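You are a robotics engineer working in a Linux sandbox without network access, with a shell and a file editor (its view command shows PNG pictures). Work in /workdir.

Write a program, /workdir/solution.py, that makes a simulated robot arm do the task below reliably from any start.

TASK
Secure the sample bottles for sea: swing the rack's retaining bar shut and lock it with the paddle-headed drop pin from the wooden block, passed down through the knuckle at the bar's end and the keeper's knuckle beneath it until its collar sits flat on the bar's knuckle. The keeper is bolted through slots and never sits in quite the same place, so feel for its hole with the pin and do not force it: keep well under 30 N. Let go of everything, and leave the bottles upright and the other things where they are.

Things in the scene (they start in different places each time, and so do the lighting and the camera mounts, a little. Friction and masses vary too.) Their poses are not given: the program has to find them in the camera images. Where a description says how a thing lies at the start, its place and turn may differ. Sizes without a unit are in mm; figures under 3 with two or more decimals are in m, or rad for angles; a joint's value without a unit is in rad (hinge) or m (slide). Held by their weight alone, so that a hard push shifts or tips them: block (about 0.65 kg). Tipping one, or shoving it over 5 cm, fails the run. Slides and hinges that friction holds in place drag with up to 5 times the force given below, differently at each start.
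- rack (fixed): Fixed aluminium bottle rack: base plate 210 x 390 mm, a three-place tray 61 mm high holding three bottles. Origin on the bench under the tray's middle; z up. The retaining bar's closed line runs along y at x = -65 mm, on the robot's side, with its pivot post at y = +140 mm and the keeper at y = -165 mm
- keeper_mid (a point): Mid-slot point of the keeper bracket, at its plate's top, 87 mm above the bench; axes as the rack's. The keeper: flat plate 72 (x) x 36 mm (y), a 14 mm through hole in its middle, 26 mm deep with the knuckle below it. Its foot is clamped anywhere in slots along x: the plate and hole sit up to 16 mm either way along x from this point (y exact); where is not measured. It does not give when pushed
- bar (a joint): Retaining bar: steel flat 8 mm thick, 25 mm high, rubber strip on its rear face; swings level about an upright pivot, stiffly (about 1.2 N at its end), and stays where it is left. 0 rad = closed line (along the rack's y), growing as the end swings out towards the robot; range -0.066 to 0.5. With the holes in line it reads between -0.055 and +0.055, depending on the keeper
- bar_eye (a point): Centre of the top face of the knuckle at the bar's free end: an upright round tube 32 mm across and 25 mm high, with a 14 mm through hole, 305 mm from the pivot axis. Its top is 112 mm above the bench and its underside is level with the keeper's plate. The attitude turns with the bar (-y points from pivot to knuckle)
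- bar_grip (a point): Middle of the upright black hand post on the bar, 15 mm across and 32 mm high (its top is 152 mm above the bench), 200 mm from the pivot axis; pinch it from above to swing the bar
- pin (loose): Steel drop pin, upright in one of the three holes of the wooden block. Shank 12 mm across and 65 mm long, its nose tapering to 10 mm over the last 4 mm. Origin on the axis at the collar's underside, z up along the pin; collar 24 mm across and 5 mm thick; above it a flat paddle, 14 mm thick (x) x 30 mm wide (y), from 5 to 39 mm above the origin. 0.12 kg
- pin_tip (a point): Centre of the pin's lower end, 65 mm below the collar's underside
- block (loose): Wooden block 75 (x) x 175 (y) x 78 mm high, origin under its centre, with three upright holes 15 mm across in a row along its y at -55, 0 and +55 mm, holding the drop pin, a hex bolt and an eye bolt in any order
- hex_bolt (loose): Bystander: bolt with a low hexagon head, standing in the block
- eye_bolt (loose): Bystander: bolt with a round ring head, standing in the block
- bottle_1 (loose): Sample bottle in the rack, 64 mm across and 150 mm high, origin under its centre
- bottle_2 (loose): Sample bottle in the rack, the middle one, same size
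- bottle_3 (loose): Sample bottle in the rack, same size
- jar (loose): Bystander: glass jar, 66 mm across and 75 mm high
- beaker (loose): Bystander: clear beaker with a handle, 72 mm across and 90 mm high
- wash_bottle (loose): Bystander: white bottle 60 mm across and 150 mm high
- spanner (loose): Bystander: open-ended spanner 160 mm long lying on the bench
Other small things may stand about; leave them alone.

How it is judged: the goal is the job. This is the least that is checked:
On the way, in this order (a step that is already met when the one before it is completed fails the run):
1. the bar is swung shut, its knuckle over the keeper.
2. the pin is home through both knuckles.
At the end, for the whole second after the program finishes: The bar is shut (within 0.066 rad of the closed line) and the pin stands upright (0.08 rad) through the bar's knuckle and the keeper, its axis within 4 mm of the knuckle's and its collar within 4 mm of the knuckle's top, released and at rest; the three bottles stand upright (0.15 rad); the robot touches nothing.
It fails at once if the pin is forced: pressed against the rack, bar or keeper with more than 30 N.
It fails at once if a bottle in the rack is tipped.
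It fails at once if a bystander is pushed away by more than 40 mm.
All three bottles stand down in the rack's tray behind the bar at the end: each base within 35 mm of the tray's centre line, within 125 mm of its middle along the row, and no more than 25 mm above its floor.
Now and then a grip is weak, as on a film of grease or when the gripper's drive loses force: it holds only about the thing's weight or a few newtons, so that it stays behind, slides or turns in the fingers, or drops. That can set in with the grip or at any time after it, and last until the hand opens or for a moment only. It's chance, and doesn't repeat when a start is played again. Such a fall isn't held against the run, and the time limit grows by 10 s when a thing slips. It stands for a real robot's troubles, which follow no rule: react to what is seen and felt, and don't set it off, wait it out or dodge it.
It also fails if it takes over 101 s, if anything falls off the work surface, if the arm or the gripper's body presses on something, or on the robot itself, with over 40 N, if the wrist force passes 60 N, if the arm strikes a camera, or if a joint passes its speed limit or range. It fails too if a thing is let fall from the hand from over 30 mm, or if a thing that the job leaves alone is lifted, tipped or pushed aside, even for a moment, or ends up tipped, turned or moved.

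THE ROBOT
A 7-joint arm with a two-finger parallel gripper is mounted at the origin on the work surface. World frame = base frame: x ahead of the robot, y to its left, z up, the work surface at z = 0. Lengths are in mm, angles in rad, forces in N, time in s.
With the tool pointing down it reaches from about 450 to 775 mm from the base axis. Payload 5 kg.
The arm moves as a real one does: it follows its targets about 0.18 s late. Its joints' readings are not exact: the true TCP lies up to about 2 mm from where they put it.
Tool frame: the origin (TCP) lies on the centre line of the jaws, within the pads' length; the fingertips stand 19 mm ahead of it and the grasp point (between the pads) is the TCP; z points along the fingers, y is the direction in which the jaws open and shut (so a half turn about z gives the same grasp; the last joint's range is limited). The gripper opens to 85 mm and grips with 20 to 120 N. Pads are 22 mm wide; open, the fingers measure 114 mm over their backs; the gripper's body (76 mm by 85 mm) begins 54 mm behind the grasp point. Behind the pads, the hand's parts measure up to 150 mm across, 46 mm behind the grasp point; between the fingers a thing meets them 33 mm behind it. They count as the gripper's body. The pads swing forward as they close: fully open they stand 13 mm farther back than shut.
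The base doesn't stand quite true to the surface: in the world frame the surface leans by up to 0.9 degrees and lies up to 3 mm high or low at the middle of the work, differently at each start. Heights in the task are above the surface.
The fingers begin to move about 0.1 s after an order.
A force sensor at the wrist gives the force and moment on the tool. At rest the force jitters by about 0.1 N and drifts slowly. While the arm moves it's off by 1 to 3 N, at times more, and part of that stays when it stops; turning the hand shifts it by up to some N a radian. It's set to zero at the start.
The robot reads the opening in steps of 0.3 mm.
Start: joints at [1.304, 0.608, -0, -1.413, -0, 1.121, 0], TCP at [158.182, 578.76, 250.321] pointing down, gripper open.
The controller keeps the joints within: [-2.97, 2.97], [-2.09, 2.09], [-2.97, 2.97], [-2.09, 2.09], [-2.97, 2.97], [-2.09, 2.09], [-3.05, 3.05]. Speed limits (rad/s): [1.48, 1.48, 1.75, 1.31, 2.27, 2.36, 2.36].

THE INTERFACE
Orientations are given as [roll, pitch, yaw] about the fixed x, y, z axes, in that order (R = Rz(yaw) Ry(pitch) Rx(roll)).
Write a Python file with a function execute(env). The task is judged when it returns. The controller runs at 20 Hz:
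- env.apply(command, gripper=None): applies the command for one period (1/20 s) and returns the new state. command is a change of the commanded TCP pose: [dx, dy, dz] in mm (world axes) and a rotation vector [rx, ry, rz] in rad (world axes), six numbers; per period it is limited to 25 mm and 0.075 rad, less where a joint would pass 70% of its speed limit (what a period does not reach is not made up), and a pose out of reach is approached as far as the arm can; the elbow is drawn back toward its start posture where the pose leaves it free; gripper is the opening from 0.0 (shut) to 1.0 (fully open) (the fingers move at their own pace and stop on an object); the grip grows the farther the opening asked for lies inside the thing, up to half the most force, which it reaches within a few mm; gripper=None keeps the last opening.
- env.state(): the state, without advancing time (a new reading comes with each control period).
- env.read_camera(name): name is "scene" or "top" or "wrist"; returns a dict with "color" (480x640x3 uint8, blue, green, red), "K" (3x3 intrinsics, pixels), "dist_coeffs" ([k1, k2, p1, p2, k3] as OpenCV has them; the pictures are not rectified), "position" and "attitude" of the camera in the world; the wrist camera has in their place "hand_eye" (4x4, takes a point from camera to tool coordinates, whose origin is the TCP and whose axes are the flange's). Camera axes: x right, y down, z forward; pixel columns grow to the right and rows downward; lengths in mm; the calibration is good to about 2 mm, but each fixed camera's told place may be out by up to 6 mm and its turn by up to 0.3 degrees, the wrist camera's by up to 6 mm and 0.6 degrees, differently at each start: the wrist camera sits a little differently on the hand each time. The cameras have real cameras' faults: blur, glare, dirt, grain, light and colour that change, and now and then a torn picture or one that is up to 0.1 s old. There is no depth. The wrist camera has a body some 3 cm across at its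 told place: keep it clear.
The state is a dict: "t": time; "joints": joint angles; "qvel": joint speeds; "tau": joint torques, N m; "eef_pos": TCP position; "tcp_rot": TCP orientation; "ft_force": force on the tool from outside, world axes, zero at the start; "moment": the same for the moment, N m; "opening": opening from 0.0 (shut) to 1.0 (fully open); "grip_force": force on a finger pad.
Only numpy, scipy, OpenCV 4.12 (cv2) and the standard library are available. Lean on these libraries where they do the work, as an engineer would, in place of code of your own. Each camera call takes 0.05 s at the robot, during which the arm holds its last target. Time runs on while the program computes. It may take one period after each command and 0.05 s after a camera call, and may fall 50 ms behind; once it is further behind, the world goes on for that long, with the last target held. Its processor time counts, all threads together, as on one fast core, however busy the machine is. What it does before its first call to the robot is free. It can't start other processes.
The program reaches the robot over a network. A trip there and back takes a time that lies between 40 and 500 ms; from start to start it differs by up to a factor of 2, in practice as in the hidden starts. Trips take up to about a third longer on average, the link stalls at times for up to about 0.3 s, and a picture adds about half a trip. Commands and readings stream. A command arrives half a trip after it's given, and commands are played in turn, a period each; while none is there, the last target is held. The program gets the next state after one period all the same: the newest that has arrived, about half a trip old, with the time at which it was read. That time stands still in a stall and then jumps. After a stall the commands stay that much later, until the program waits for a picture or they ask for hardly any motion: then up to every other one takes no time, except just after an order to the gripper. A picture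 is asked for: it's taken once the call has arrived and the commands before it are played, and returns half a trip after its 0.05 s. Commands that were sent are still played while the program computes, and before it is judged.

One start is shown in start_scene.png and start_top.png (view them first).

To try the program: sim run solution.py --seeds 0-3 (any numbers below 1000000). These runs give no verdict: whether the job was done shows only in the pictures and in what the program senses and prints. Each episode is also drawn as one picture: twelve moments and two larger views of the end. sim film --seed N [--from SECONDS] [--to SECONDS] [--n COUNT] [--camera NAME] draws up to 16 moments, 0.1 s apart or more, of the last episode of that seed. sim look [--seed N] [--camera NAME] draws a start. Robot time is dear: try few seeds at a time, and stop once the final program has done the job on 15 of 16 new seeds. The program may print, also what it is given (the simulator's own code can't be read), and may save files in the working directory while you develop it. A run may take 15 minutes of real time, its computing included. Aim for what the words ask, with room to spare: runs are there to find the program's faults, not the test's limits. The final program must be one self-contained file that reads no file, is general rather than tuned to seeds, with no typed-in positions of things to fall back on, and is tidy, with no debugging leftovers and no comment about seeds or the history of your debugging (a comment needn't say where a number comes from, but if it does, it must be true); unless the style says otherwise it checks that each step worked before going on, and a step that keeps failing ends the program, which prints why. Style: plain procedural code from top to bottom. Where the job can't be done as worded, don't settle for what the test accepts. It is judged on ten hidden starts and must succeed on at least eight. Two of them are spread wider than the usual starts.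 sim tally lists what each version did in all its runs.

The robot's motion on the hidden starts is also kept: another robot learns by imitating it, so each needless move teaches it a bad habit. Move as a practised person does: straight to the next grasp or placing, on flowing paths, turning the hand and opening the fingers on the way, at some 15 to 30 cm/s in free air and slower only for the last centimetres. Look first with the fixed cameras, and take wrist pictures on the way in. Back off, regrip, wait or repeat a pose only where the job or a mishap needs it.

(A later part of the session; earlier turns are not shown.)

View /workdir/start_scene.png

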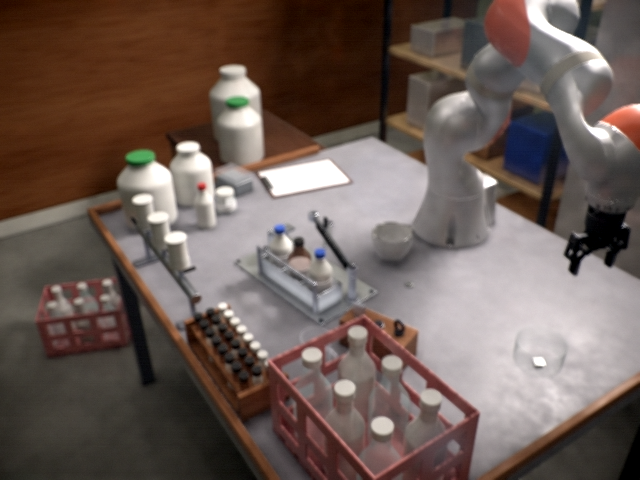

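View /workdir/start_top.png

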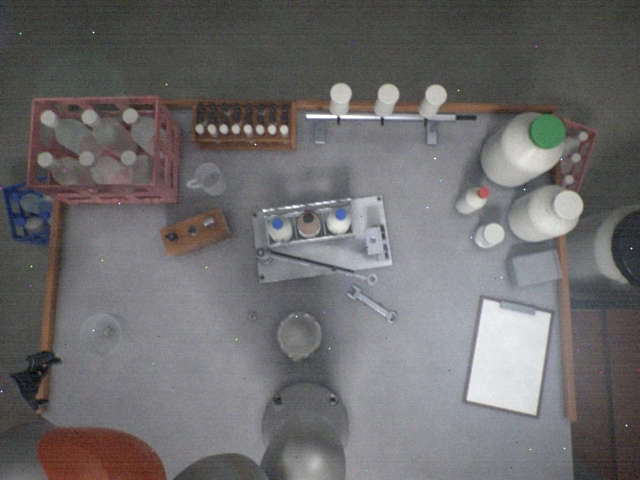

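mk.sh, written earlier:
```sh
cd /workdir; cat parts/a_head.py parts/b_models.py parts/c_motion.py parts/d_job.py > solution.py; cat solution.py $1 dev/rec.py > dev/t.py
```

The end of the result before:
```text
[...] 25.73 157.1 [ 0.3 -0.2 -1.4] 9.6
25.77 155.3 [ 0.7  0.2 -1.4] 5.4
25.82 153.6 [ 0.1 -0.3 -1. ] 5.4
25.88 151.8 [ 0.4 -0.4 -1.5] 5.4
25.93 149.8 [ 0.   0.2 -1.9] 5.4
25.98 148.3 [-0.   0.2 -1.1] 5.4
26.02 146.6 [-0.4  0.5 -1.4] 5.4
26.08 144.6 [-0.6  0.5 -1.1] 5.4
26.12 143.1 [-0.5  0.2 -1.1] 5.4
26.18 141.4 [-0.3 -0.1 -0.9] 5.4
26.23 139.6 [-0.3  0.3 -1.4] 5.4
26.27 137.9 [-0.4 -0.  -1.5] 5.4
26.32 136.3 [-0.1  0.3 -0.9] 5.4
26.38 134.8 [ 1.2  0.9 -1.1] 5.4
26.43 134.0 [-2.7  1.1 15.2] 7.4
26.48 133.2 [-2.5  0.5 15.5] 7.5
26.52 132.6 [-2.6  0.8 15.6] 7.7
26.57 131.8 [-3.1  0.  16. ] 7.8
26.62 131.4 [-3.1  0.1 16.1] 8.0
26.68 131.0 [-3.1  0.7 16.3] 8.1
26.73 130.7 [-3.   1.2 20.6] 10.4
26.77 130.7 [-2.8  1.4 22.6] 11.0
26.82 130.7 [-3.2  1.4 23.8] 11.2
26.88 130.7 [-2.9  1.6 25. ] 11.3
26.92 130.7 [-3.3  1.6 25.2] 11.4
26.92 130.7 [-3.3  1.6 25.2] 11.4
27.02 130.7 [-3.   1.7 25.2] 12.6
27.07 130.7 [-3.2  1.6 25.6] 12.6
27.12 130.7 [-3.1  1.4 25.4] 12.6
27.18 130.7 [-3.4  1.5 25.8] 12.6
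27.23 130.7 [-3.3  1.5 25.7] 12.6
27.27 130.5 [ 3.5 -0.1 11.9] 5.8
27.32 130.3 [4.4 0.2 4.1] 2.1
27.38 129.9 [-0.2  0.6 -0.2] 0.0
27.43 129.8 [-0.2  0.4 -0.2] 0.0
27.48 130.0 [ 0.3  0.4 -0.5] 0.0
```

```bash
cd /workdir && sh dev/mk.sh && awk 'length>120{print FILENAME": "FNR": "length}' solution.py; sed -n '/^def let_down/,/^def release_and/p' solution.py | head -60; sim run solution.py --seeds 104-107
```

```text
def let_down(arm, bore, grasp, aims, free):
    """Lower the pin until it is home or slips; if it is stopped first, return the tip's height.

    The arm is stiff and hears of a touch late. So until the readings show the
    tip past one of the levels that it could land on, the command stays within
    LEAD of them. For the last stretch the grip is loosened, so that the pads slide
    if the collar lands early. free is the state with the pin hanging free.
    """
    seat, doubt, home = bore["seat"], bore["doubt"], bore["short"] - PIN_LENGTH
    creep = LEAD / reaction_time(arm)
    height = first = tip_height(seat, grasp, arm["target"])
    askew = arm["target"] @ np.linalg.inv(holding(seat, grasp, first, aim_at(aims, first)))
    speed = 0.0
    for _ in range(round(40 / PERIOD)):
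        loose = height + PIN_LENGTH < bore["loose"]
        slipped = arm["state"]["grip_force"] < 1 if loose else grip_changed(arm, free)
        if slipped or height < home + 0.05:
            return None
        felt = tip_height(seat, grasp, tool_pose(arm))
        surface = max((level for level in bore["levels"] if felt > level - doubt), default=None)
        if surface is None:
            slow_from, floor, limit = home, home, JAM_FORCE
        else:
            slow_from = surface + doubt
            floor, limit = min(felt, slow_from) - LEAD, TOUCH_FORCE if felt < slow_from + 1 else JAM_FORCE
        force = arm["state"]["ft_force"] - free["ft_force"]
        if force[2] > limit or np.hypot(*force[:2]) > 1.6 * JAM_FORCE:
            step(arm, holding(seat, grasp, felt + 0.2, aim_at(aims, height)))
            return felt
        speed = min(creep + 5 * max(height - slow_from, 0), 70 if height > 0 else 35, speed + 8)
        height = min(height, max(height - speed * PERIOD, floor))
        target = holding(seat, grasp, height, aim_at(aims, height))
        step(arm, between(askew @ target, target, min((first - height) / 15, 1)), LOOSE_OPENING if loose else None)
    raise StepFailed("the arm does not follow the pin down")


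def feel_home(arm, bore, grasp):
    """Pass the pin down to its seat, feeling about for a hole that it misses.

    bore gives the "seat", the "levels" of the holes' rims and their "doubt", the
    sideways "offset" of the lowest hole, how far above the seat the grip goes
    "loose", and how far "short" of the seat to stop.
    Returns True if the pin can be let go, False if it slipped while too high for that.
    """
    seat = bore["seat"]
    around = [(0, 2), (0, -2), (2.5, 0), (-2.5, 0), (0, 4.5), (0, -4.5), (2.5, 3), (-2.5, -3), (2.5, -3), (-2.5, 3),
              (0, 7), (0, -7)]
    along_slot = [(side * x, 0) for x in range(3, 18, 3) for side in (1, -1)]
    sighted = np.array([(0, 0), bore["offset"]], float)
    aims, slot_aim, jams, free = sighted.copy(), sighted[1], 0, arm["state"]
    ready = holding(seat, grasp, CARRY_HEIGHT)
    if np.linalg.norm(ready[:3, 3] - arm["target"][:3, 3]) > 7:
        move(arm, [ready], 80)
    while True:
        stopped = let_down(arm, bore, grasp, aims, free)
        if stopped is None:
            return tip_height(seat, grasp, arm["target"]) < 24 - PIN_LENGTH
        if stopped < 10 - PIN_LENGTH:
            return True
        level = min(bore["levels"], key=lambda level: abs(level - stopped))
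seed 104: ran (27.3 s, 0.65 s of it while the program computed)
  peaks (forces smoothed over 0.04 s; joint_speed as a share of its limit): {'wrist_N': 12.61, 'joint_speed': 0.32}
  printed:
    The bar is shut and the pin is home.
seed 105: ran (29.8 s, 0.53 s of it while the program computed)
  peaks (forces smoothed over 0.04 s; joint_speed as a share of its limit): {'wrist_N': 10.75, 'joint_speed': 0.46}
  printed:
    The bar is shut and the pin is home.
seed 106: ran (30.2 s, 0.64 s of it while the program computed)
  peaks (forces smoothed over 0.04 s; joint_speed as a share of its limit): {'wrist_N': 10.36, 'joint_speed': 0.38}
  printed:
    The bar is shut and the pin is home.
seed 107: ran (28.62 s, 0.48 s of it while the program computed)
  peaks (forces smoothed over 0.04 s; joint_speed as a share of its limit): {'wrist_N': 13.0, 'joint_speed': 0.39}
  printed:
    The bar is shut and the pin is home.
seed 104 drawn, picture: /workdir/pics/film_49_104.png
seed 105 drawn, picture: /workdir/pics/film_49_105.png
seed 106 drawn, picture: /workdir/pics/film_49_106.png
seed 107 drawn, picture: /workdir/pics/film_49_107.png
4 run
```

```bash
cd /workdir && sim run solution.py --seeds 108-113 | grep -v drawn; cat > dev/ends.py <<'E'
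import sys,glob,os,cv2,numpy as np
o=[]
for s in sys.argv[1:]:
    f=max(glob.glob(f'pics/film_*_{s}.png'),key=os.path.getmtime);im=cv2.imread(f)[675:]
    t=np.hstack([cv2.resize(im[120:330,220:400],None,fx=1.8,fy=1.8,interpolation=cv2.INTER_CUBIC),im[40:418,700:1160]]);cv2.putText(t,s,(5,20),0,.7,(0,255,255),2);o.append(t)
o+=[o[0]*0]*(len(o)%2);cv2.imwrite('m.png',np.vstack([np.hstack(o[i:i+2]) for i in range(0,len(o),2)]))
E
python3 dev/ends.py 104 105 106 107 108 109 110 111 112 113
```

View /workdir/m.png

```text
seed 108: ran (27.37 s, 0.48 s of it while the program computed)
  peaks (forces smoothed over 0.04 s; joint_speed as a share of its limit): {'wrist_N': 11.58, 'joint_speed': 0.31}
  printed:
    The bar is shut and the pin is home.
seed 109: ran (35.85 s, 0.67 s of it while the program computed)
  peaks (forces smoothed over 0.04 s; joint_speed as a share of its limit): {'wrist_N': 12.85, 'joint_speed': 0.34}
  printed:
    The pin slipped from the fingers.
    The bar is shut and the pin is home.
seed 110: ran (29.89 s, 0.51 s of it while the program computed)
  peaks (forces smoothed over 0.04 s; joint_speed as a share of its limit): {'wrist_N': 12.42, 'joint_speed': 0.39}
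  printed:
    The bar is shut and the pin is home.
seed 111: ran (28.52 s, 0.44 s of it while the program computed)
  peaks (forces smoothed over 0.04 s; joint_speed as a share of its limit): {'wrist_N': 14.95, 'joint_speed': 0.41}
  printed:
    The bar is shut and the pin is home.
seed 112: ran (31.34 s, 0.28 s of it while the program computed)
  peaks (forces smoothed over 0.04 s; joint_speed as a share of its limit): {'wrist_N': 12.6, 'joint_speed': 0.33}
  printed:
    The bar is shut and the pin is home.
seed 113: ran (33.59 s, 0.47 s of it while the program computed)
  peaks (forces smoothed over 0.04 s; joint_speed as a share of its limit): {'wrist_N': 16.71, 'joint_speed': 0.5}
  printed:
    The bar is shut and the pin is home.
6 run
```

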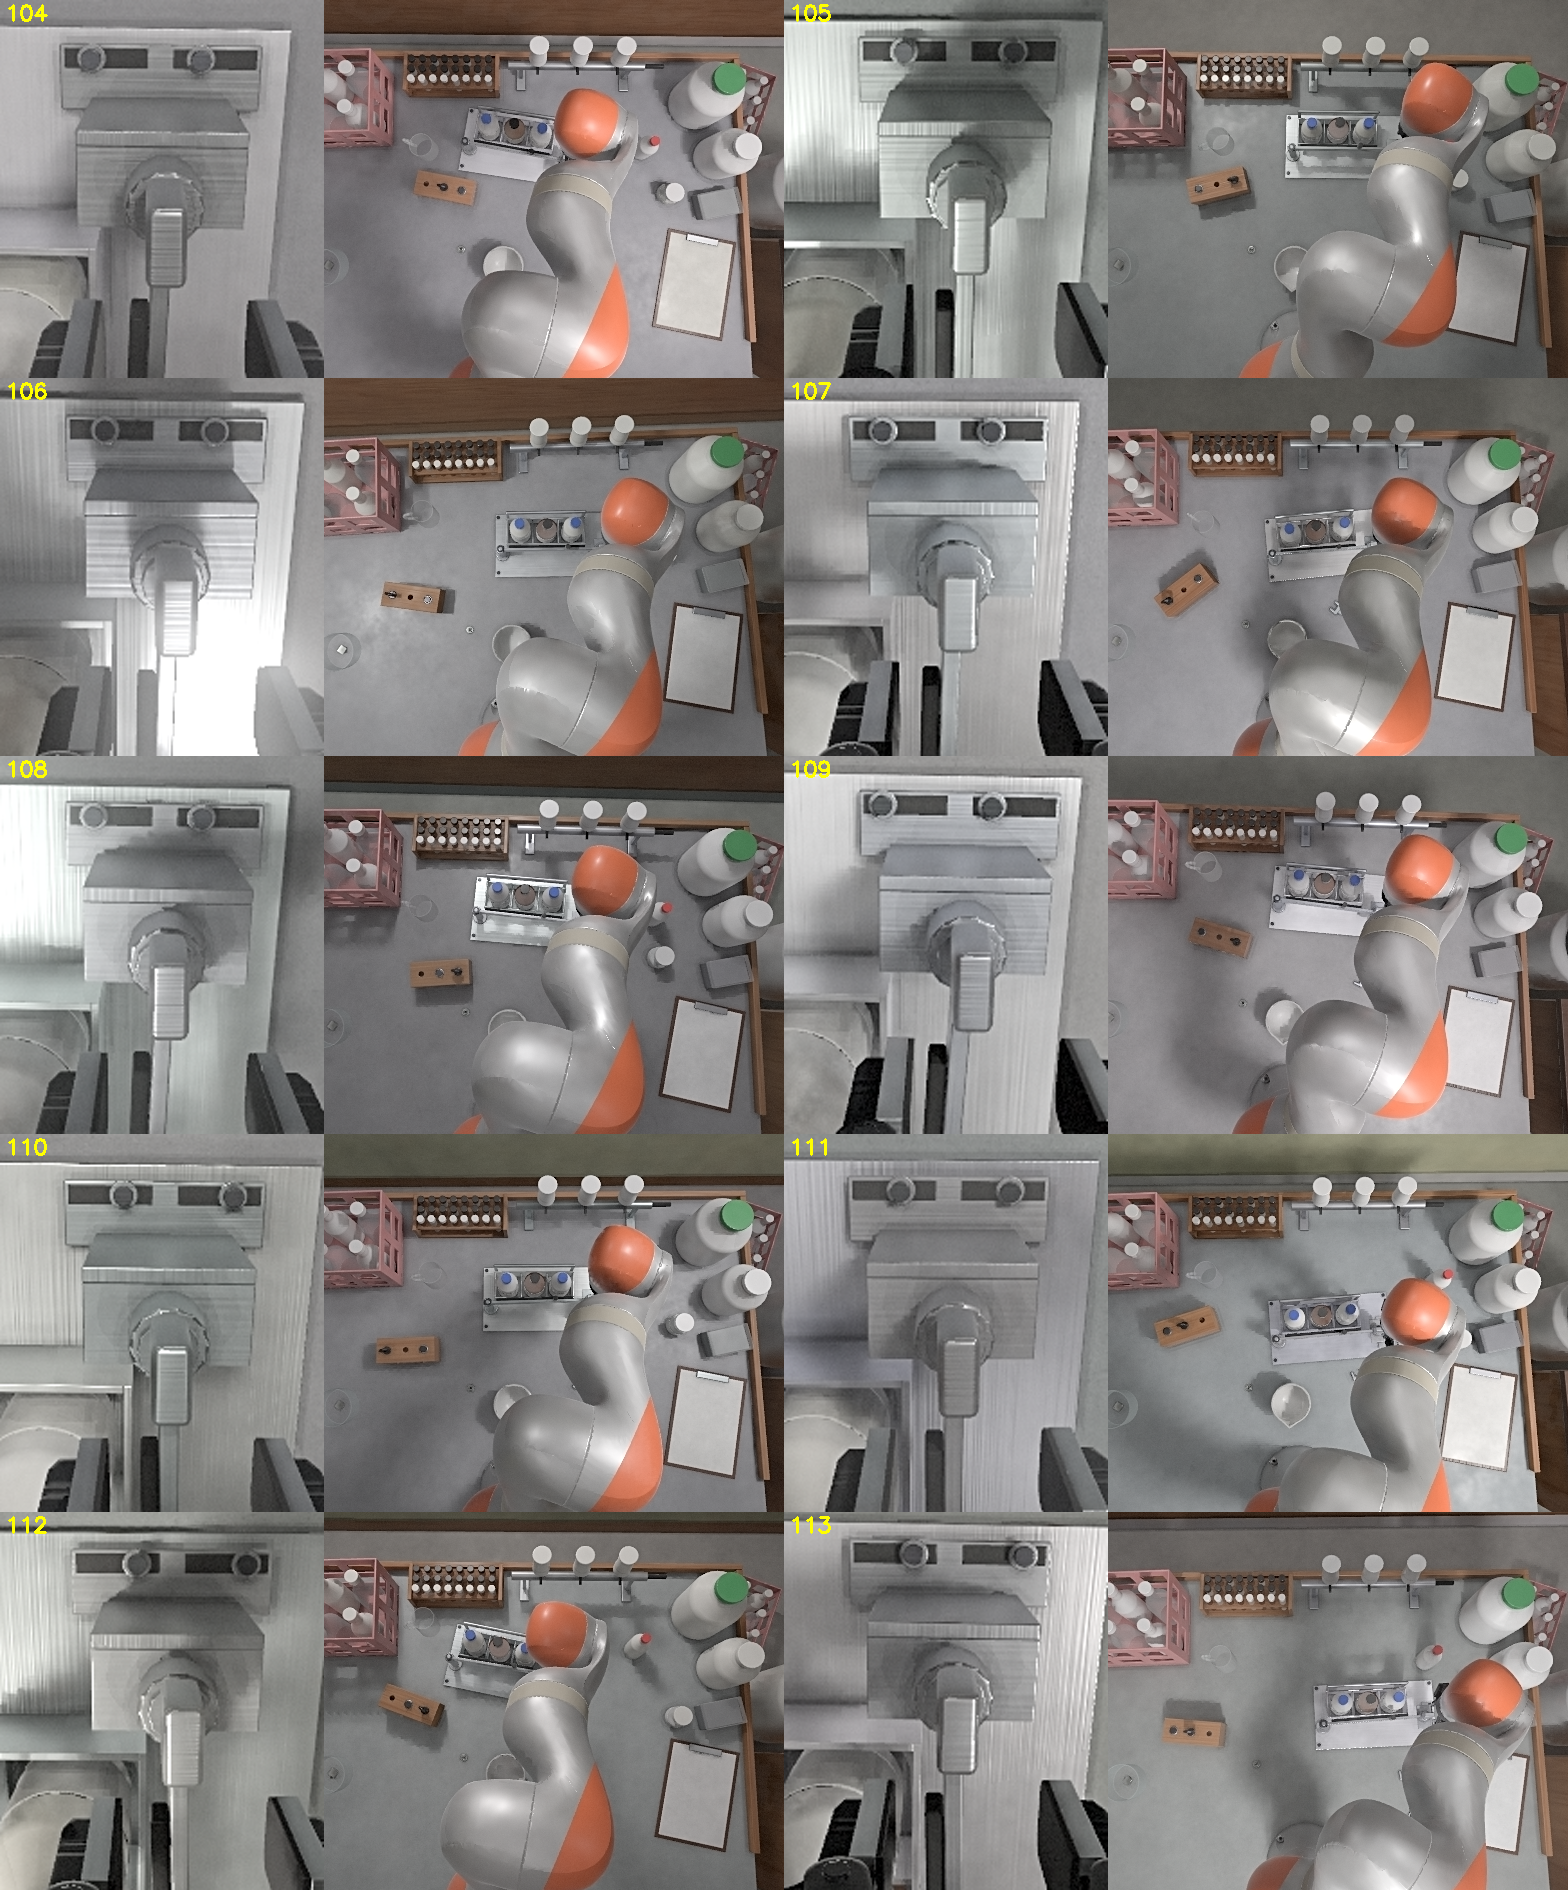

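```bash
cd /workdir && sim run solution.py --seeds 114-119 | grep -v drawn; python3 dev/ends.py 114 115 116 117 118 119; sim tally | tail -4
```

View /workdir/m.png

```text
seed 114: ran (29.26 s, 0.69 s of it while the program computed)
  peaks (forces smoothed over 0.04 s; joint_speed as a share of its limit): {'wrist_N': 11.24, 'joint_speed': 0.49}
  printed:
    The bar is shut and the pin is home.
seed 115: ran (30.02 s, 0.53 s of it while the program computed)
  peaks (forces smoothed over 0.04 s; joint_speed as a share of its limit): {'wrist_N': 15.83, 'joint_speed': 0.47}
  printed:
    The bar is shut and the pin is home.
seed 116: ran (28.67 s, 0.54 s of it while the program computed)
  peaks (forces smoothed over 0.04 s; joint_speed as a share of its limit): {'wrist_N': 12.86, 'joint_speed': 0.47}
  printed:
    The bar is shut and the pin is home.
seed 117: ran (30.91 s, 0.4 s of it while the program computed)
  peaks (forces smoothed over 0.04 s; joint_speed as a share of its limit): {'wrist_N': 12.0, 'joint_speed': 0.41}
  printed:
    The pin slipped from the fingers.
    The bar is shut and the pin is home.
seed 118: ran (29.24 s, 0.6 s of it while the program computed)
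  peaks (forces smoothed over 0.04 s; joint_speed as a share of its limit): {'wrist_N': 11.18, 'joint_speed': 0.41}
  printed:
    The bar is shut and the pin is home.
seed 119: ran (29.86 s, 0.43 s of it while the program computed)
  peaks (forces smoothed over 0.04 s; joint_speed as a share of its limit): {'wrist_N': 14.29, 'joint_speed': 0.33}
  printed:
    The bar is shut and the pin is home.
6 run
version 12, solution.py: 4 runs, on seeds 100-103; peak wrist force 43 N, highest fall 0 mm, largest shift of a thing to be left alone 0 mm
version 13, dev/t.py: 1 runs, on seeds 101; peak wrist force 11 N, highest fall 0 mm, largest shift of a thing to be left alone 0 mm
version 14, dev/t.py: 2 runs, on seeds 101-102; peak wrist force 26 N, highest fall 0 mm, largest shift of a thing to be left alone 0 mm
version 15, solution.py as it stands: 16 runs, on seeds 104-119; peak wrist force 17 N, highest fall 0 mm, largest shift of a thing to be left alone 0 mm
```

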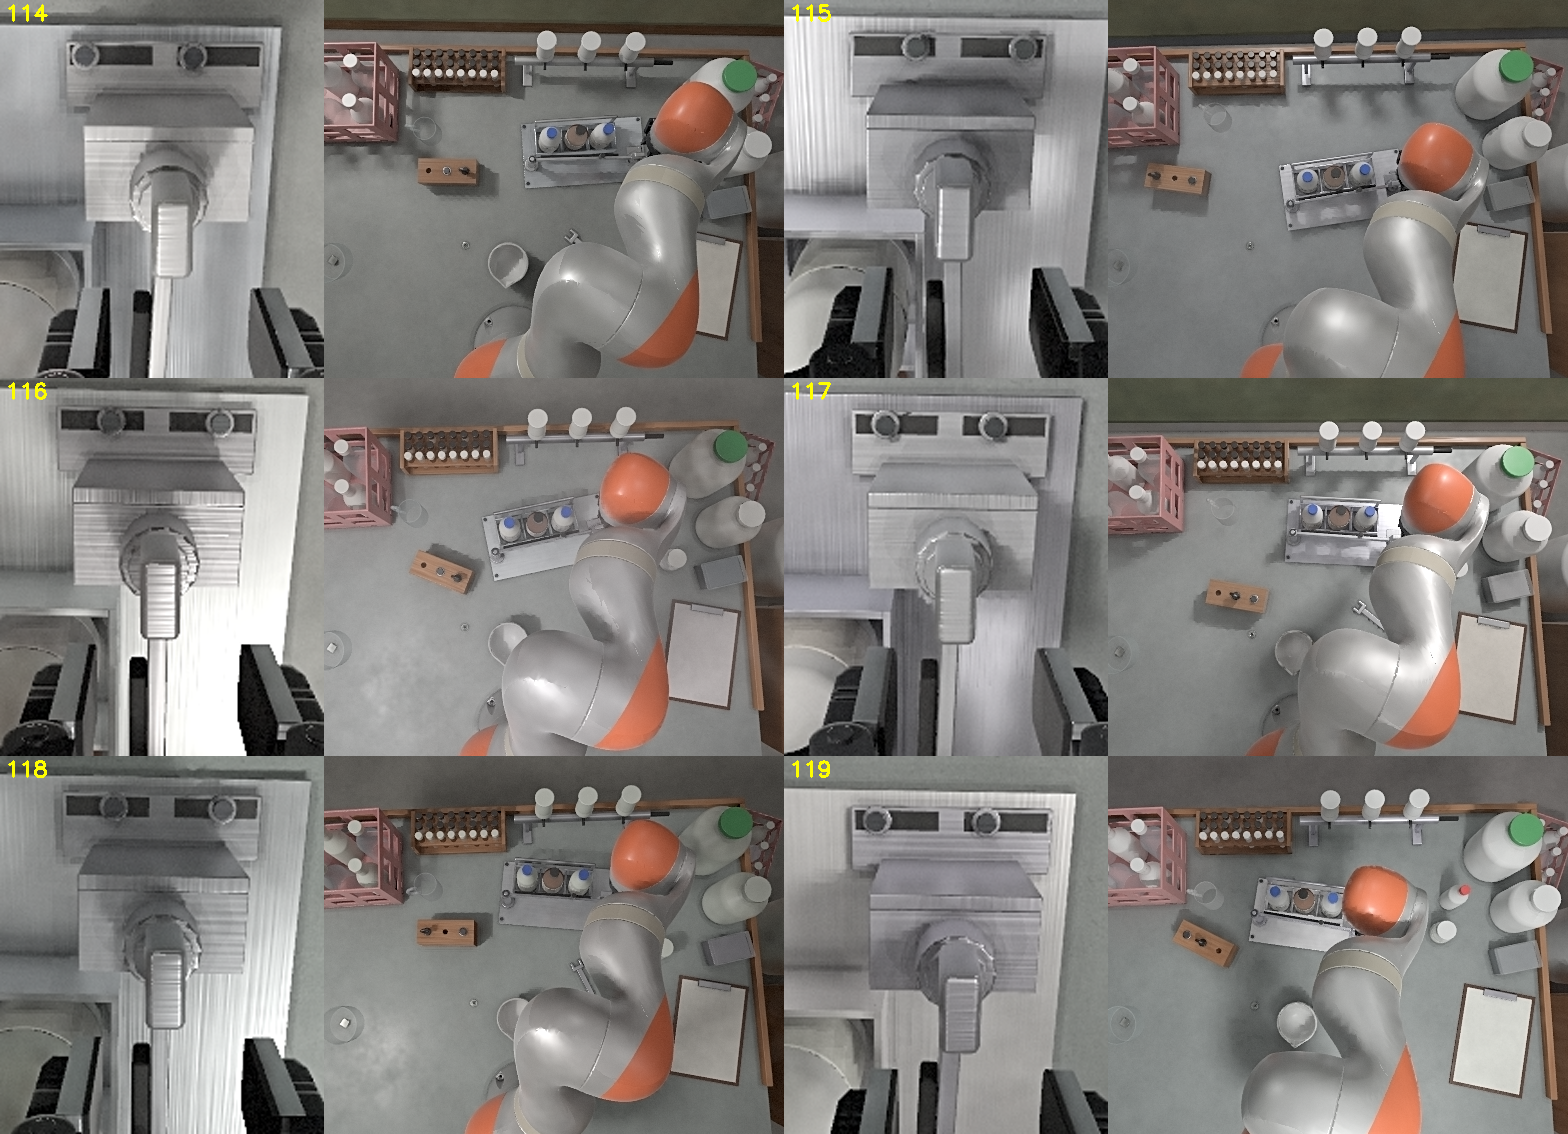

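```bash
cd /workdir && sim film --seed 109 --from 13 --to 24 --n 8 --camera wrist; sim film --seed 117 --from 12 --to 22 --n 8 --camera wrist; python3 - <<'E'
import glob,os,cv2,numpy as np
f=[max(glob.glob(f'pics/part*_{s}.png'),key=os.path.getmtime) for s in (109,117)]
cv2.imwrite('m.png',np.vstack([cv2.imread(x) for x in f]))
E
grep -n -i 'seed\|debug\|open(\|pickle' solution.py | grep -v is_open; wc -l solution.py
```

View /workdir/m.png

```text
picture: /workdir/pics/part_1_109.png
picture: /workdir/pics/part_2_117.png
1214 solution.py
```

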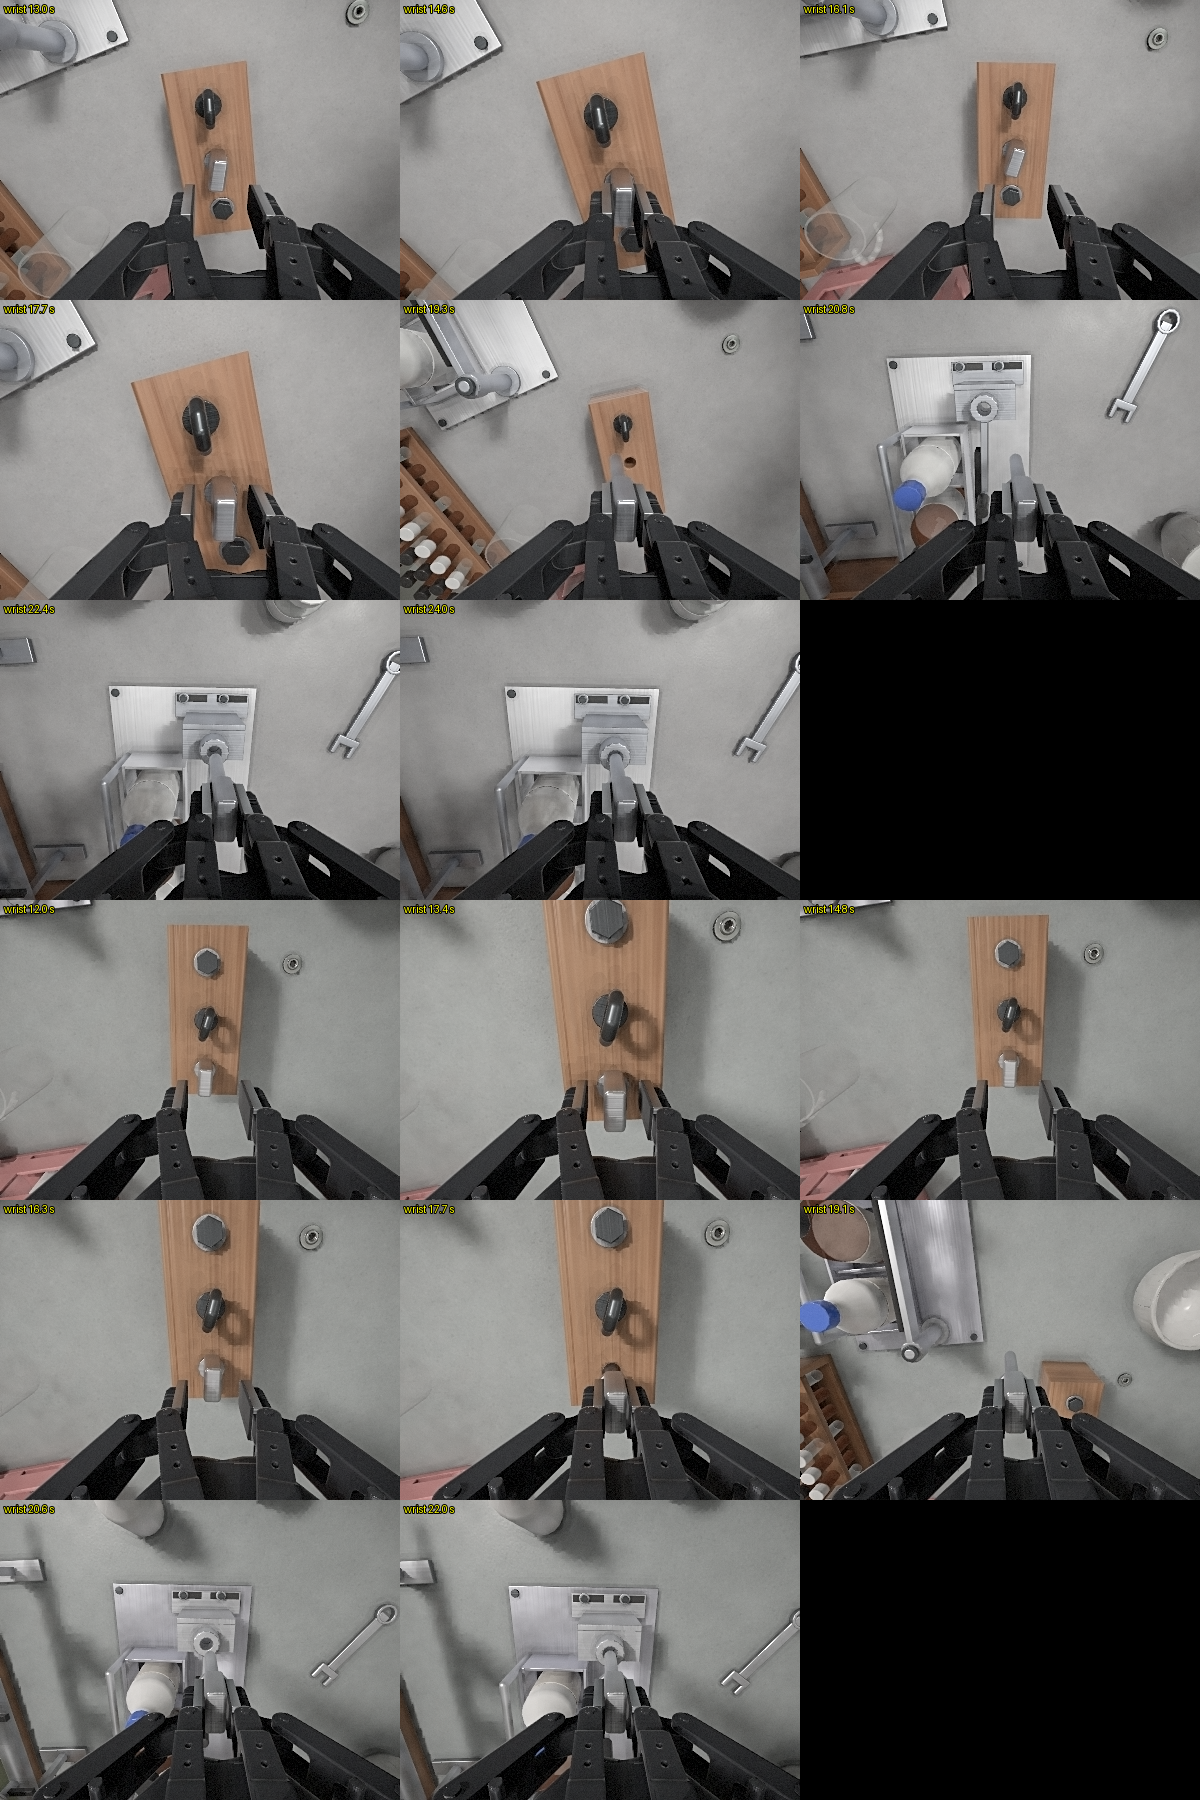

